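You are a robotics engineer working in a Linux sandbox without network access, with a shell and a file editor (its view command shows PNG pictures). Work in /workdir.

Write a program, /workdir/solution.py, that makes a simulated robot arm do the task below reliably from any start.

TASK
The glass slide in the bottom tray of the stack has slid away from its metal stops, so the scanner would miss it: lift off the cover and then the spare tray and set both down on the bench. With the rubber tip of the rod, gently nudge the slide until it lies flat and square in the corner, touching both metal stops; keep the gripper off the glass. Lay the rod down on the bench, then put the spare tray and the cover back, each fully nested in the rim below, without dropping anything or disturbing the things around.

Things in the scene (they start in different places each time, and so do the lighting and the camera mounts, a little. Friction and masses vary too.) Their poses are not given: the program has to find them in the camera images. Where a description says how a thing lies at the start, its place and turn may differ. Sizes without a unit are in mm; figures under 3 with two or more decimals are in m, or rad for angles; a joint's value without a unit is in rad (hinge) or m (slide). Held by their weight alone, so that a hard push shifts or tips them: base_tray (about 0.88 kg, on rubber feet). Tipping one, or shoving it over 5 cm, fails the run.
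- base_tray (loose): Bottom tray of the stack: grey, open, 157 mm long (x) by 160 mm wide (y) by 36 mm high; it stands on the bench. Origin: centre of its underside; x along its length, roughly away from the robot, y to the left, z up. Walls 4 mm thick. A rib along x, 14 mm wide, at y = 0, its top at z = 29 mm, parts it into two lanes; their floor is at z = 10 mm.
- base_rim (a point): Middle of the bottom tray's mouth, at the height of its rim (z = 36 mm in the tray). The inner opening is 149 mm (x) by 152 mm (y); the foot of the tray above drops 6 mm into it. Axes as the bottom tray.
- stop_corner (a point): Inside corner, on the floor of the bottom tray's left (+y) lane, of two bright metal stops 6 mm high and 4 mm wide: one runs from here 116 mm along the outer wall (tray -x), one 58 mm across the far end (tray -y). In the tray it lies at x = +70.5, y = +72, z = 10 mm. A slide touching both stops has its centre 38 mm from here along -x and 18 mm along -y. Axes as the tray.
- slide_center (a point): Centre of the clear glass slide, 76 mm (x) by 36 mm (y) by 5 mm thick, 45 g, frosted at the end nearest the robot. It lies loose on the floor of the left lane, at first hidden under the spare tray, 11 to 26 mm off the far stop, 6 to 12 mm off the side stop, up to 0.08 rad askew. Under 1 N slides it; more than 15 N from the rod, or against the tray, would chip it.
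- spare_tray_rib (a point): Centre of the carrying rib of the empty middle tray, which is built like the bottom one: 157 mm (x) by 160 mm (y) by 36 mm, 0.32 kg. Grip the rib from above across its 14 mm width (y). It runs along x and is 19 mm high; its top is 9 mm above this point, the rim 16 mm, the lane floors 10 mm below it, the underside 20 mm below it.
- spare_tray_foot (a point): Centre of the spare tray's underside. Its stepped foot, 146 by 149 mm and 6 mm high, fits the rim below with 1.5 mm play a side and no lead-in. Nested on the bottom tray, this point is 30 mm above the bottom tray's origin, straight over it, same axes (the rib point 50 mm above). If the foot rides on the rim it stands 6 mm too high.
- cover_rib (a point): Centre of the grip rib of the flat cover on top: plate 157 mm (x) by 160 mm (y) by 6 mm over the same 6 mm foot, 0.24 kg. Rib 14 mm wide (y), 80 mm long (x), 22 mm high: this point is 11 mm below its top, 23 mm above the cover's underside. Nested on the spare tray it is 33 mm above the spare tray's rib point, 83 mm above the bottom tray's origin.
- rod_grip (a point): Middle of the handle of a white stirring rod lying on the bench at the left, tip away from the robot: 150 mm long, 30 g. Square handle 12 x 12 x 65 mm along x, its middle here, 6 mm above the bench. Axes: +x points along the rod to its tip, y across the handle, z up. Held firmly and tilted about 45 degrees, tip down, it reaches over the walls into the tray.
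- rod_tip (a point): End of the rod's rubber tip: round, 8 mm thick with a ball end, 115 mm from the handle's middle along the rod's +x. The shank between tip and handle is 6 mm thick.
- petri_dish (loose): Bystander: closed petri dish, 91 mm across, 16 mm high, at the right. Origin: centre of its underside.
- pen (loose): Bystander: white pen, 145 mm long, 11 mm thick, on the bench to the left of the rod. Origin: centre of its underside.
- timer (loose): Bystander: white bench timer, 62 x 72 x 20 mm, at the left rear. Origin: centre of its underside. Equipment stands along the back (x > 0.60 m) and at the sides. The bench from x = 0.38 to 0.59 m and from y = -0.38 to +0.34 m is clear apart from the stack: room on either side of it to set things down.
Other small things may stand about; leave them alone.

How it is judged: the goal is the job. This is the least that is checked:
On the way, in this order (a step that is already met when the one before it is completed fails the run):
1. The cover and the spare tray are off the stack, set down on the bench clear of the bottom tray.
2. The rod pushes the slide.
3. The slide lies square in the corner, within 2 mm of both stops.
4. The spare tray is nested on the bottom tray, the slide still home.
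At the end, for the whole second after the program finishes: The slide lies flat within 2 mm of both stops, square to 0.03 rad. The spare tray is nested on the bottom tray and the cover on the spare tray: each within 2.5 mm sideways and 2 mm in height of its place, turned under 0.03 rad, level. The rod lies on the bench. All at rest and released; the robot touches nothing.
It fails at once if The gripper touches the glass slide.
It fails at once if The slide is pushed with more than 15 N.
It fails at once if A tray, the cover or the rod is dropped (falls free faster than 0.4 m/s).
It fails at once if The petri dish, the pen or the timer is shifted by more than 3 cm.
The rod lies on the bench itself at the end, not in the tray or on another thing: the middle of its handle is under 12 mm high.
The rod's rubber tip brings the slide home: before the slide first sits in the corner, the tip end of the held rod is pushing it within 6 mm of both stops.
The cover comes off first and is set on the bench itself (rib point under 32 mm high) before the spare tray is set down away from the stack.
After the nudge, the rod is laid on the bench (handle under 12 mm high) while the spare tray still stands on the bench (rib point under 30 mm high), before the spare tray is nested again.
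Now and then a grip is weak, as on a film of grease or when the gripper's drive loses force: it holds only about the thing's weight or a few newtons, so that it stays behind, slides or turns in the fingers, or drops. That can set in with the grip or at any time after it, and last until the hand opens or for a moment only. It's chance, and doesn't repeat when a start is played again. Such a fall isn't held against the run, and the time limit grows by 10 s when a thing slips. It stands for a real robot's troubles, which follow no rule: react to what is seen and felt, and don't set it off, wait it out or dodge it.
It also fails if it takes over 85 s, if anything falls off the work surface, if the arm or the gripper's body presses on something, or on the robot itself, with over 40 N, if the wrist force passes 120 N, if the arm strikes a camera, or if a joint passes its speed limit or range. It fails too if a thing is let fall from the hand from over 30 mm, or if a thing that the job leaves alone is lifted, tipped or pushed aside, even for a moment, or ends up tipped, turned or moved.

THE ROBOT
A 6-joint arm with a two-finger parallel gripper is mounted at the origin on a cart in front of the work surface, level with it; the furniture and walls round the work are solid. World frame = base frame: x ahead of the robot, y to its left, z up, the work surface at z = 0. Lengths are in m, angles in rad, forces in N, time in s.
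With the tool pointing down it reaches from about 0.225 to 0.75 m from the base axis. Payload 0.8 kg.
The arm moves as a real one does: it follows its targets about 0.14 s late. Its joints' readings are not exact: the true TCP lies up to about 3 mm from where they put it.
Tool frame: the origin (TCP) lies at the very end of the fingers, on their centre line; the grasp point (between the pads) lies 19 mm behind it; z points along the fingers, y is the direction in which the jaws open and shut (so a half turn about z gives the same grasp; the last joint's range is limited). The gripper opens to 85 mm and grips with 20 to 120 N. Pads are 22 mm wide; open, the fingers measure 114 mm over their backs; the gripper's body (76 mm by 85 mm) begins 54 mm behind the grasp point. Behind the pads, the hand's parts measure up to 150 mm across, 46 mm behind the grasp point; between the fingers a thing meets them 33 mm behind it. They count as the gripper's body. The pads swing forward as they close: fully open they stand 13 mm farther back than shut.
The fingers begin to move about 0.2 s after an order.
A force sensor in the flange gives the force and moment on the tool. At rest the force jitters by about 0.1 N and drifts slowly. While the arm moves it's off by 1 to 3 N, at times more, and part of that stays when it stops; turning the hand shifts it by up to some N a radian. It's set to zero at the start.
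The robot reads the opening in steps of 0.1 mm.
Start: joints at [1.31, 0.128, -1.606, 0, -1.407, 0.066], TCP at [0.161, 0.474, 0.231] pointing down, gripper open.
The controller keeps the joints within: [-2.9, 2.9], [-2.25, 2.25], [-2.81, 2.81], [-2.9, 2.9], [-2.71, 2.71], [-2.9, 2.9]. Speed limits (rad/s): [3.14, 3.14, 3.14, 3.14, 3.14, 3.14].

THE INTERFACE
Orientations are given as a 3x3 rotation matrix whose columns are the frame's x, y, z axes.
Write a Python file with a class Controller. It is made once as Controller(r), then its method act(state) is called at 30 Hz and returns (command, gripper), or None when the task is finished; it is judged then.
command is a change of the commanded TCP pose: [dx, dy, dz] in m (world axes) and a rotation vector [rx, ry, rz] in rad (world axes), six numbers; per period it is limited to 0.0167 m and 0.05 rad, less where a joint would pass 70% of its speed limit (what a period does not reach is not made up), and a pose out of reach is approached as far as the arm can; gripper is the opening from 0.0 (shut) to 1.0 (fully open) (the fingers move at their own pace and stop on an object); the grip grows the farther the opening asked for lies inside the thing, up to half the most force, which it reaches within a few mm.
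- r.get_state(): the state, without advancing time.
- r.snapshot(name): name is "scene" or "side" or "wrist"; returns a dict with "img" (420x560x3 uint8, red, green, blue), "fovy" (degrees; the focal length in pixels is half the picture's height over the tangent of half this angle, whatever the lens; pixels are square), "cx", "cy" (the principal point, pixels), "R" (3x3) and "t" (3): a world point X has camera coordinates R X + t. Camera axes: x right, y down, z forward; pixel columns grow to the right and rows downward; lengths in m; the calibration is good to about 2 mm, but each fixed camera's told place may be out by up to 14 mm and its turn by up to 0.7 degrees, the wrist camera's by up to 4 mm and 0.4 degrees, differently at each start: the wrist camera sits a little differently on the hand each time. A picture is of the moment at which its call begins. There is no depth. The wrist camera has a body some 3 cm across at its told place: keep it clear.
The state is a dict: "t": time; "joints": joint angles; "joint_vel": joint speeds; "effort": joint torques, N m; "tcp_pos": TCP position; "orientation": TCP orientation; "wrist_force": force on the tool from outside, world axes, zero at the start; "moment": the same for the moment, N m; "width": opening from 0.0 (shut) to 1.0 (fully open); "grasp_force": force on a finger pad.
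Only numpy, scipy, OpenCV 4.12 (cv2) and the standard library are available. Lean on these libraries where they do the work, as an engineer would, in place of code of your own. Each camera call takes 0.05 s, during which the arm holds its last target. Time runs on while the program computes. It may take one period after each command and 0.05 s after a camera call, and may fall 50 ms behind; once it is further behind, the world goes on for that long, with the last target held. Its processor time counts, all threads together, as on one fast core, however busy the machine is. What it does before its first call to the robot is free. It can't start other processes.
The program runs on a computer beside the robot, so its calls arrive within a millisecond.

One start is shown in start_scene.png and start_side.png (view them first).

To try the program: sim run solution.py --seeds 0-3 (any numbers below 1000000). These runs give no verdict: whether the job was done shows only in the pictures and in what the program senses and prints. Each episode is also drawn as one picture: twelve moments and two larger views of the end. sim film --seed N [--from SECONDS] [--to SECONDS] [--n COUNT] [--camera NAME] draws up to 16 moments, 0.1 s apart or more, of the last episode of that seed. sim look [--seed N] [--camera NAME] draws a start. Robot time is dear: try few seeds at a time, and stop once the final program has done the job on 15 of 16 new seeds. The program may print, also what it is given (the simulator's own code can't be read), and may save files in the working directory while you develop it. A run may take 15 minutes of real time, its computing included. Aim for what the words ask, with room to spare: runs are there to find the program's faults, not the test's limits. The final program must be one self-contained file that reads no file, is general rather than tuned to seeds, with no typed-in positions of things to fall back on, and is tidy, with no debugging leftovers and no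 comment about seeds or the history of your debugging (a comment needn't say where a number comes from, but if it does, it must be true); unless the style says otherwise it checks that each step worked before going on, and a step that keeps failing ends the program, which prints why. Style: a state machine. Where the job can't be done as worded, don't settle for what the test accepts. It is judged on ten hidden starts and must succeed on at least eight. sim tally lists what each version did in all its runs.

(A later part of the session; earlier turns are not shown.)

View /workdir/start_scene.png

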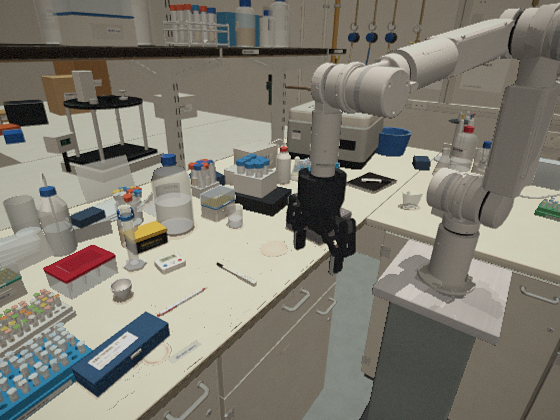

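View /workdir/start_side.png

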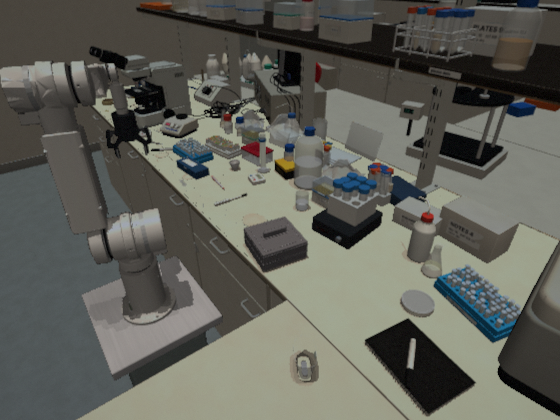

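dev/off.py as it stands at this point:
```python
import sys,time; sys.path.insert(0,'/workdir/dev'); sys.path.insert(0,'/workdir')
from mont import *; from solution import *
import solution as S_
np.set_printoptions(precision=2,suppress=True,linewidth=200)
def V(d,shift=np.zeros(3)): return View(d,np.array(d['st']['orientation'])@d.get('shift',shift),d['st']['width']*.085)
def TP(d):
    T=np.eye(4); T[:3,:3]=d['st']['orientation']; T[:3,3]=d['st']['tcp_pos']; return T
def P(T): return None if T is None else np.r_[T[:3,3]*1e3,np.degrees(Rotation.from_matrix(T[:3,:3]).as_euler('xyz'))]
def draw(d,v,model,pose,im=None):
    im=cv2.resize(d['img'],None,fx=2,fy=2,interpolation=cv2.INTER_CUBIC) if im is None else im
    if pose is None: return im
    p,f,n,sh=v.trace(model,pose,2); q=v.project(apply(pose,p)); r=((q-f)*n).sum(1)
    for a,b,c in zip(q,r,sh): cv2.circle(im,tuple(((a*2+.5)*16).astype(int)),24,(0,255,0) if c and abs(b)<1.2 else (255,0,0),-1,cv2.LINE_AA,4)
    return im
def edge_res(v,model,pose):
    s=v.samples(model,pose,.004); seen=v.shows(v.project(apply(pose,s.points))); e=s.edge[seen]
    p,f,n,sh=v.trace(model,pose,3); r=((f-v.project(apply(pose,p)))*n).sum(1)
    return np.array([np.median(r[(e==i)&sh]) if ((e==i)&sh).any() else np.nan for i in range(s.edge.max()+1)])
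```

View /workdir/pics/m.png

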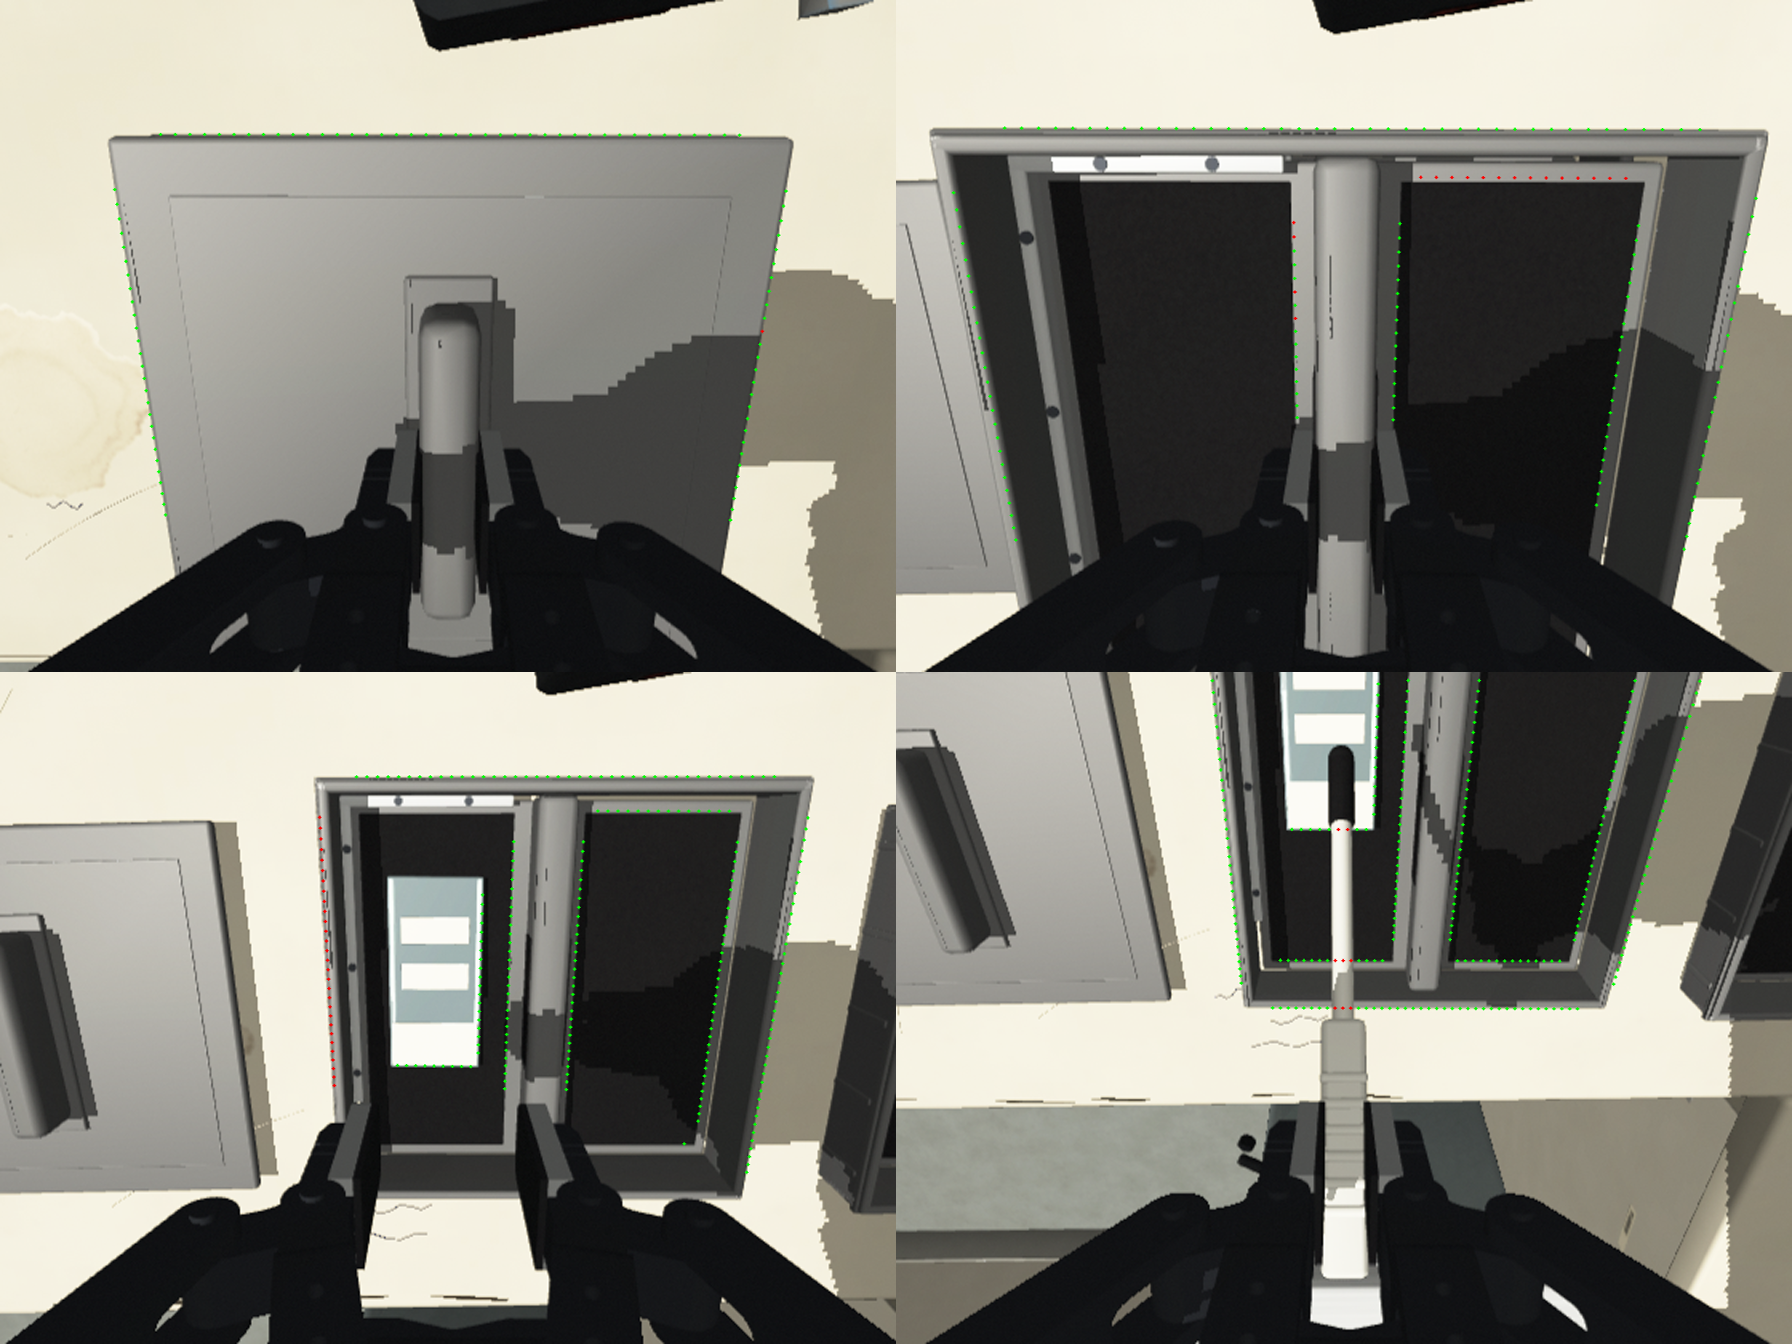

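```bash
cd /workdir/dev; cat > t2.py <<'E'
from off import *
S={d['tag']:d for d in load('p2_0')[1]}
b=frame(.4945,-.0078,0,yaw=-.0257)
# per-edge back-projection at the nominal heights
for tag,m,g in [('stack',cover_model,raised(b,.06)),('cover_grip',cover_model,raised(b,.06)),('spare',tray_model,raised(b,.03)),('spare_grip',tray_model,raised(b,.03)),('base',tray_model,b),('slide',tray_model,b),('slide2',tray_model,b),('after2',tray_model,b),('floor',tray_model,b)]:
    v=V(S[tag],np.array([0,-.0008,0.0005])); s=v.samples(m,g,.004); seen=v.shows(v.project(apply(g,s.points))); e=s.edge[seen]; o=s.outward[seen]
    p,f,n,sh=v.trace(m,g,7); ray=np.c_[(f-v.centre)/v.focal,np.ones(len(f))]@v.rotation@g[:3,:3]; eye=apply(inv(g),v.eye)
    X=eye+ray*((p[:,2]-eye[2])/ray[:,2])[:,None]
    print(tag,(eye*1e3).round(),' '.join('%s%.1f'%('xy'[k:=int(o[e==i][0,1]!=0)],1e3*np.median(X[(e==i)&sh,k])) for i in np.unique(e) if ((e==i)&sh).any()))
ims=[]
for tag in ('rodnear','rodgrip'):
    v=V(S[tag],np.array([0,-.0008,0.0005])); T=frame(.4638,.4275,0,yaw=.3984)
    for z in (.006,.012):
        X,Y=np.meshgrid(np.arange(-.045,.125,.0001),np.arange(.012,-.012,-.0001))
        o=cv2.remap(S[tag]['img'],v.project(apply(T,np.dstack([X,Y,0*X+z]))).astype(np.float32),None,cv2.INTER_CUBIC); o[::4,50::100]=(255,0,0); ims.append(o)
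    print(apply(inv(T),v.eye))
mont(ims,1,'/workdir/pics/m.png')
E
python3 t2.py
```

View /workdir/pics/m.png

```text
stack [ 50.  12. 333.] x-78.5 x78.5 y-79.3 y80.5
cover_grip [ 75.   2. 159.] x79.0 y-79.9 y79.7
spare [ 65.   2. 303.] x78.9 y-79.9 y81.2 x-69.5 x67.9 y-69.8 y-12.5 x-69.2 y13.6
spare_grip [ 75.   2. 157.] x78.9 y-80.0 y80.2 x68.0 y-70.5 y-12.8 y13.4
base [ 65.   2. 313.] x79.1 y-79.7 y81.5 x-69.1 x68.2 y-69.5 y-12.2 x-69.0 y13.9
slide [ 65.  42. 243.] x79.0 y-79.0 y82.1 x-69.6 x68.2 y-69.5 y-12.0 y14.2
slide2 [  0.  42. 259.] x78.8 y-78.3 y82.2 x68.7 y-68.8 y-11.6 y14.5
after2 [ 65.  41. 264.] x-79.8 y-80.2 y81.8 x-70.1 y-70.5 y-12.8 x-69.9 y13.5
floor [ -8.  45. 210.] x-79.7 y-80.3 y81.9 x-69.5 y-70.8 x-69.4 y13.6
[-0.01  0.    0.26]
[-0.    0.    0.17]
```

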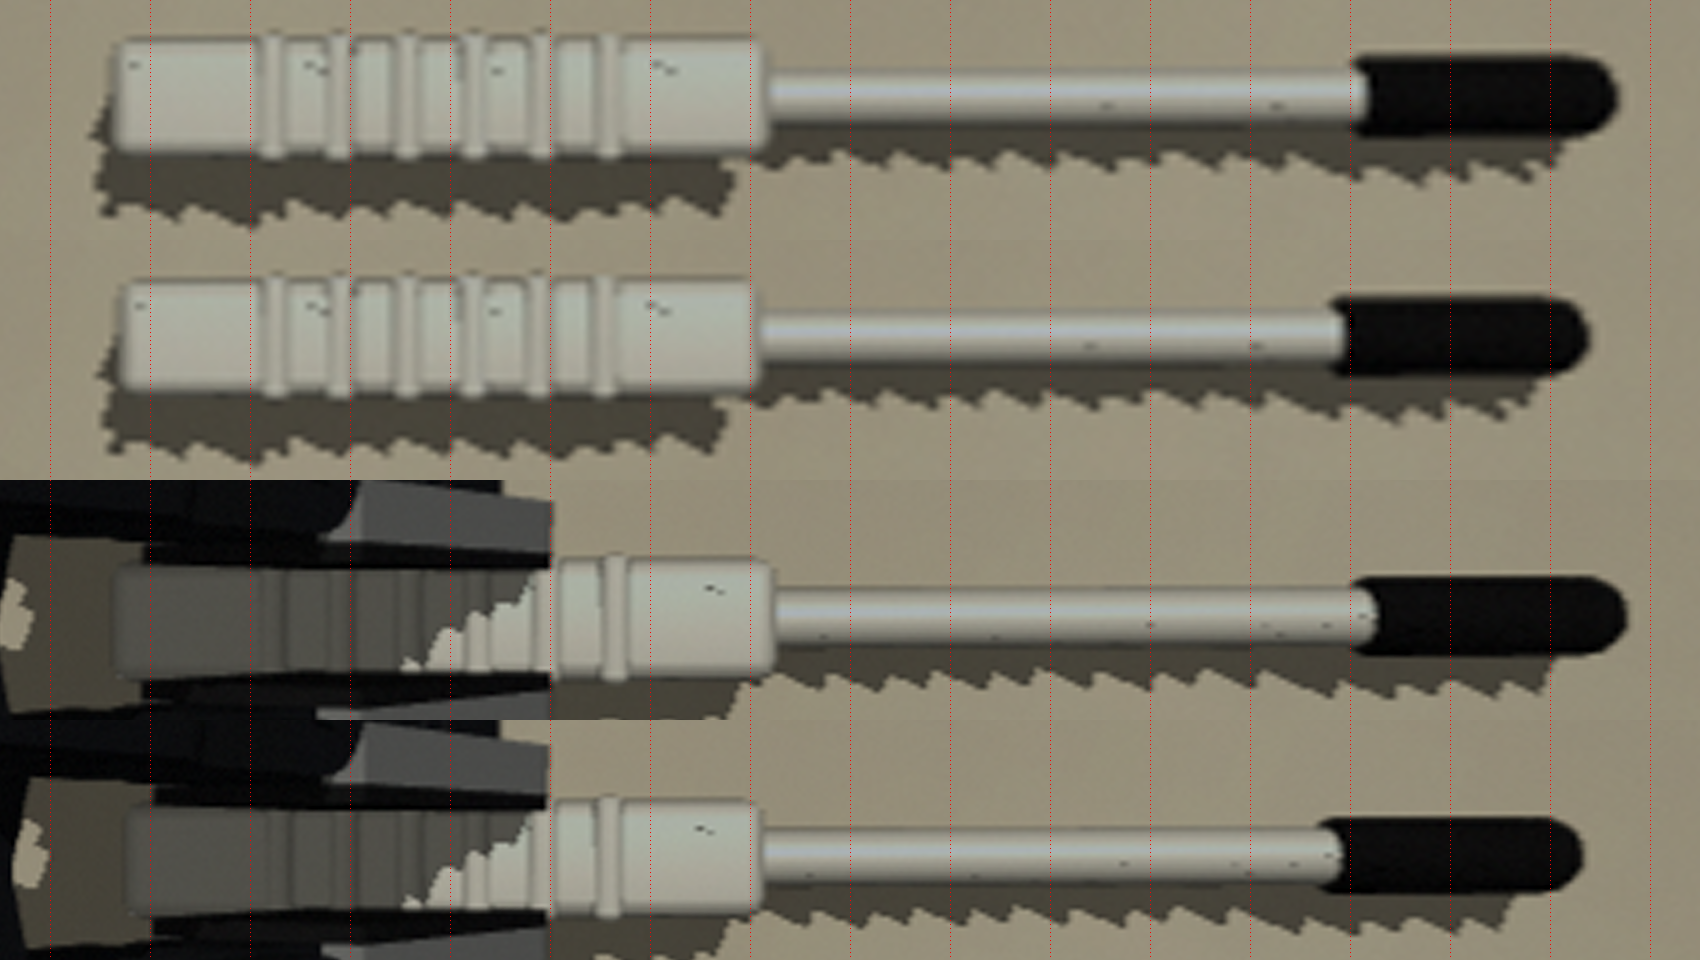

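```bash
cd /workdir/dev; cat > t3.py <<'E'
from off import *
S={d['tag']:d for d in load('p2_0')[1]}
b=frame(.4945,-.0072,0.001,yaw=-.0257)
D=[]
for tag in ['base','slide','slide2','over','floor','pushed','after','after2']:
    v=V(S[tag],np.array([0,-.0008,0.0])); p,f,n,sh=v.trace(tray_model,b,5); D.append((v,p[sh],f[sh],n[sh]))
def res(x):
    out=[]
    for i,(v,p,f,n) in enumerate(D):
        q=p.copy(); rim=p[:,2]>.02
        for k,val,j in((0,HALF_X,0),(1,HALF_Y,1),(0,MAT_X,3),(1,MAT_Y[0],4),(1,MAT_Y[1],5)):
            m=np.isclose(abs(p[:,k]),val,atol=1e-7); q[m,k]+=np.sign(p[m,k])*x[j]*1e-3
        q[rim,2]+=x[2]*1e-3
        c=x[6:12]; e=x[12+3*i:15+3*i]
        out.append(((v.project(apply(b@frame(*c[:3]*1e-3,*c[3:]*1e-2),q)+e*1e-3)-f)*n).sum(1))
    return np.r_[np.concatenate(out),x[12:]*np.tile([1,1,3],len(D))]
r=least_squares(res,np.zeros(12+3*len(D)),loss='soft_l1',f_scale=.3); print(r.x[:6],r.x[6:12],r.x[12:],np.median(abs(r.fun)))
E
python3 t3.py
```

```text
[ 0.31  0.44 -2.72 -0.52 -0.08 -0.38] [ 0.07  0.53  3.51 -0.28 -0.21  0.02] [ 0.23 -0.26 -0.8   0.19  0.45 -1.04  0.01  0.66 -1.96 -0.41 -0.4   0.21 -0.18  0.06  0.02  0.06  0.13  0.03 -0.16 -0.2   0.11  0.13 -0.1   0.22] 0.0762818609338098
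```

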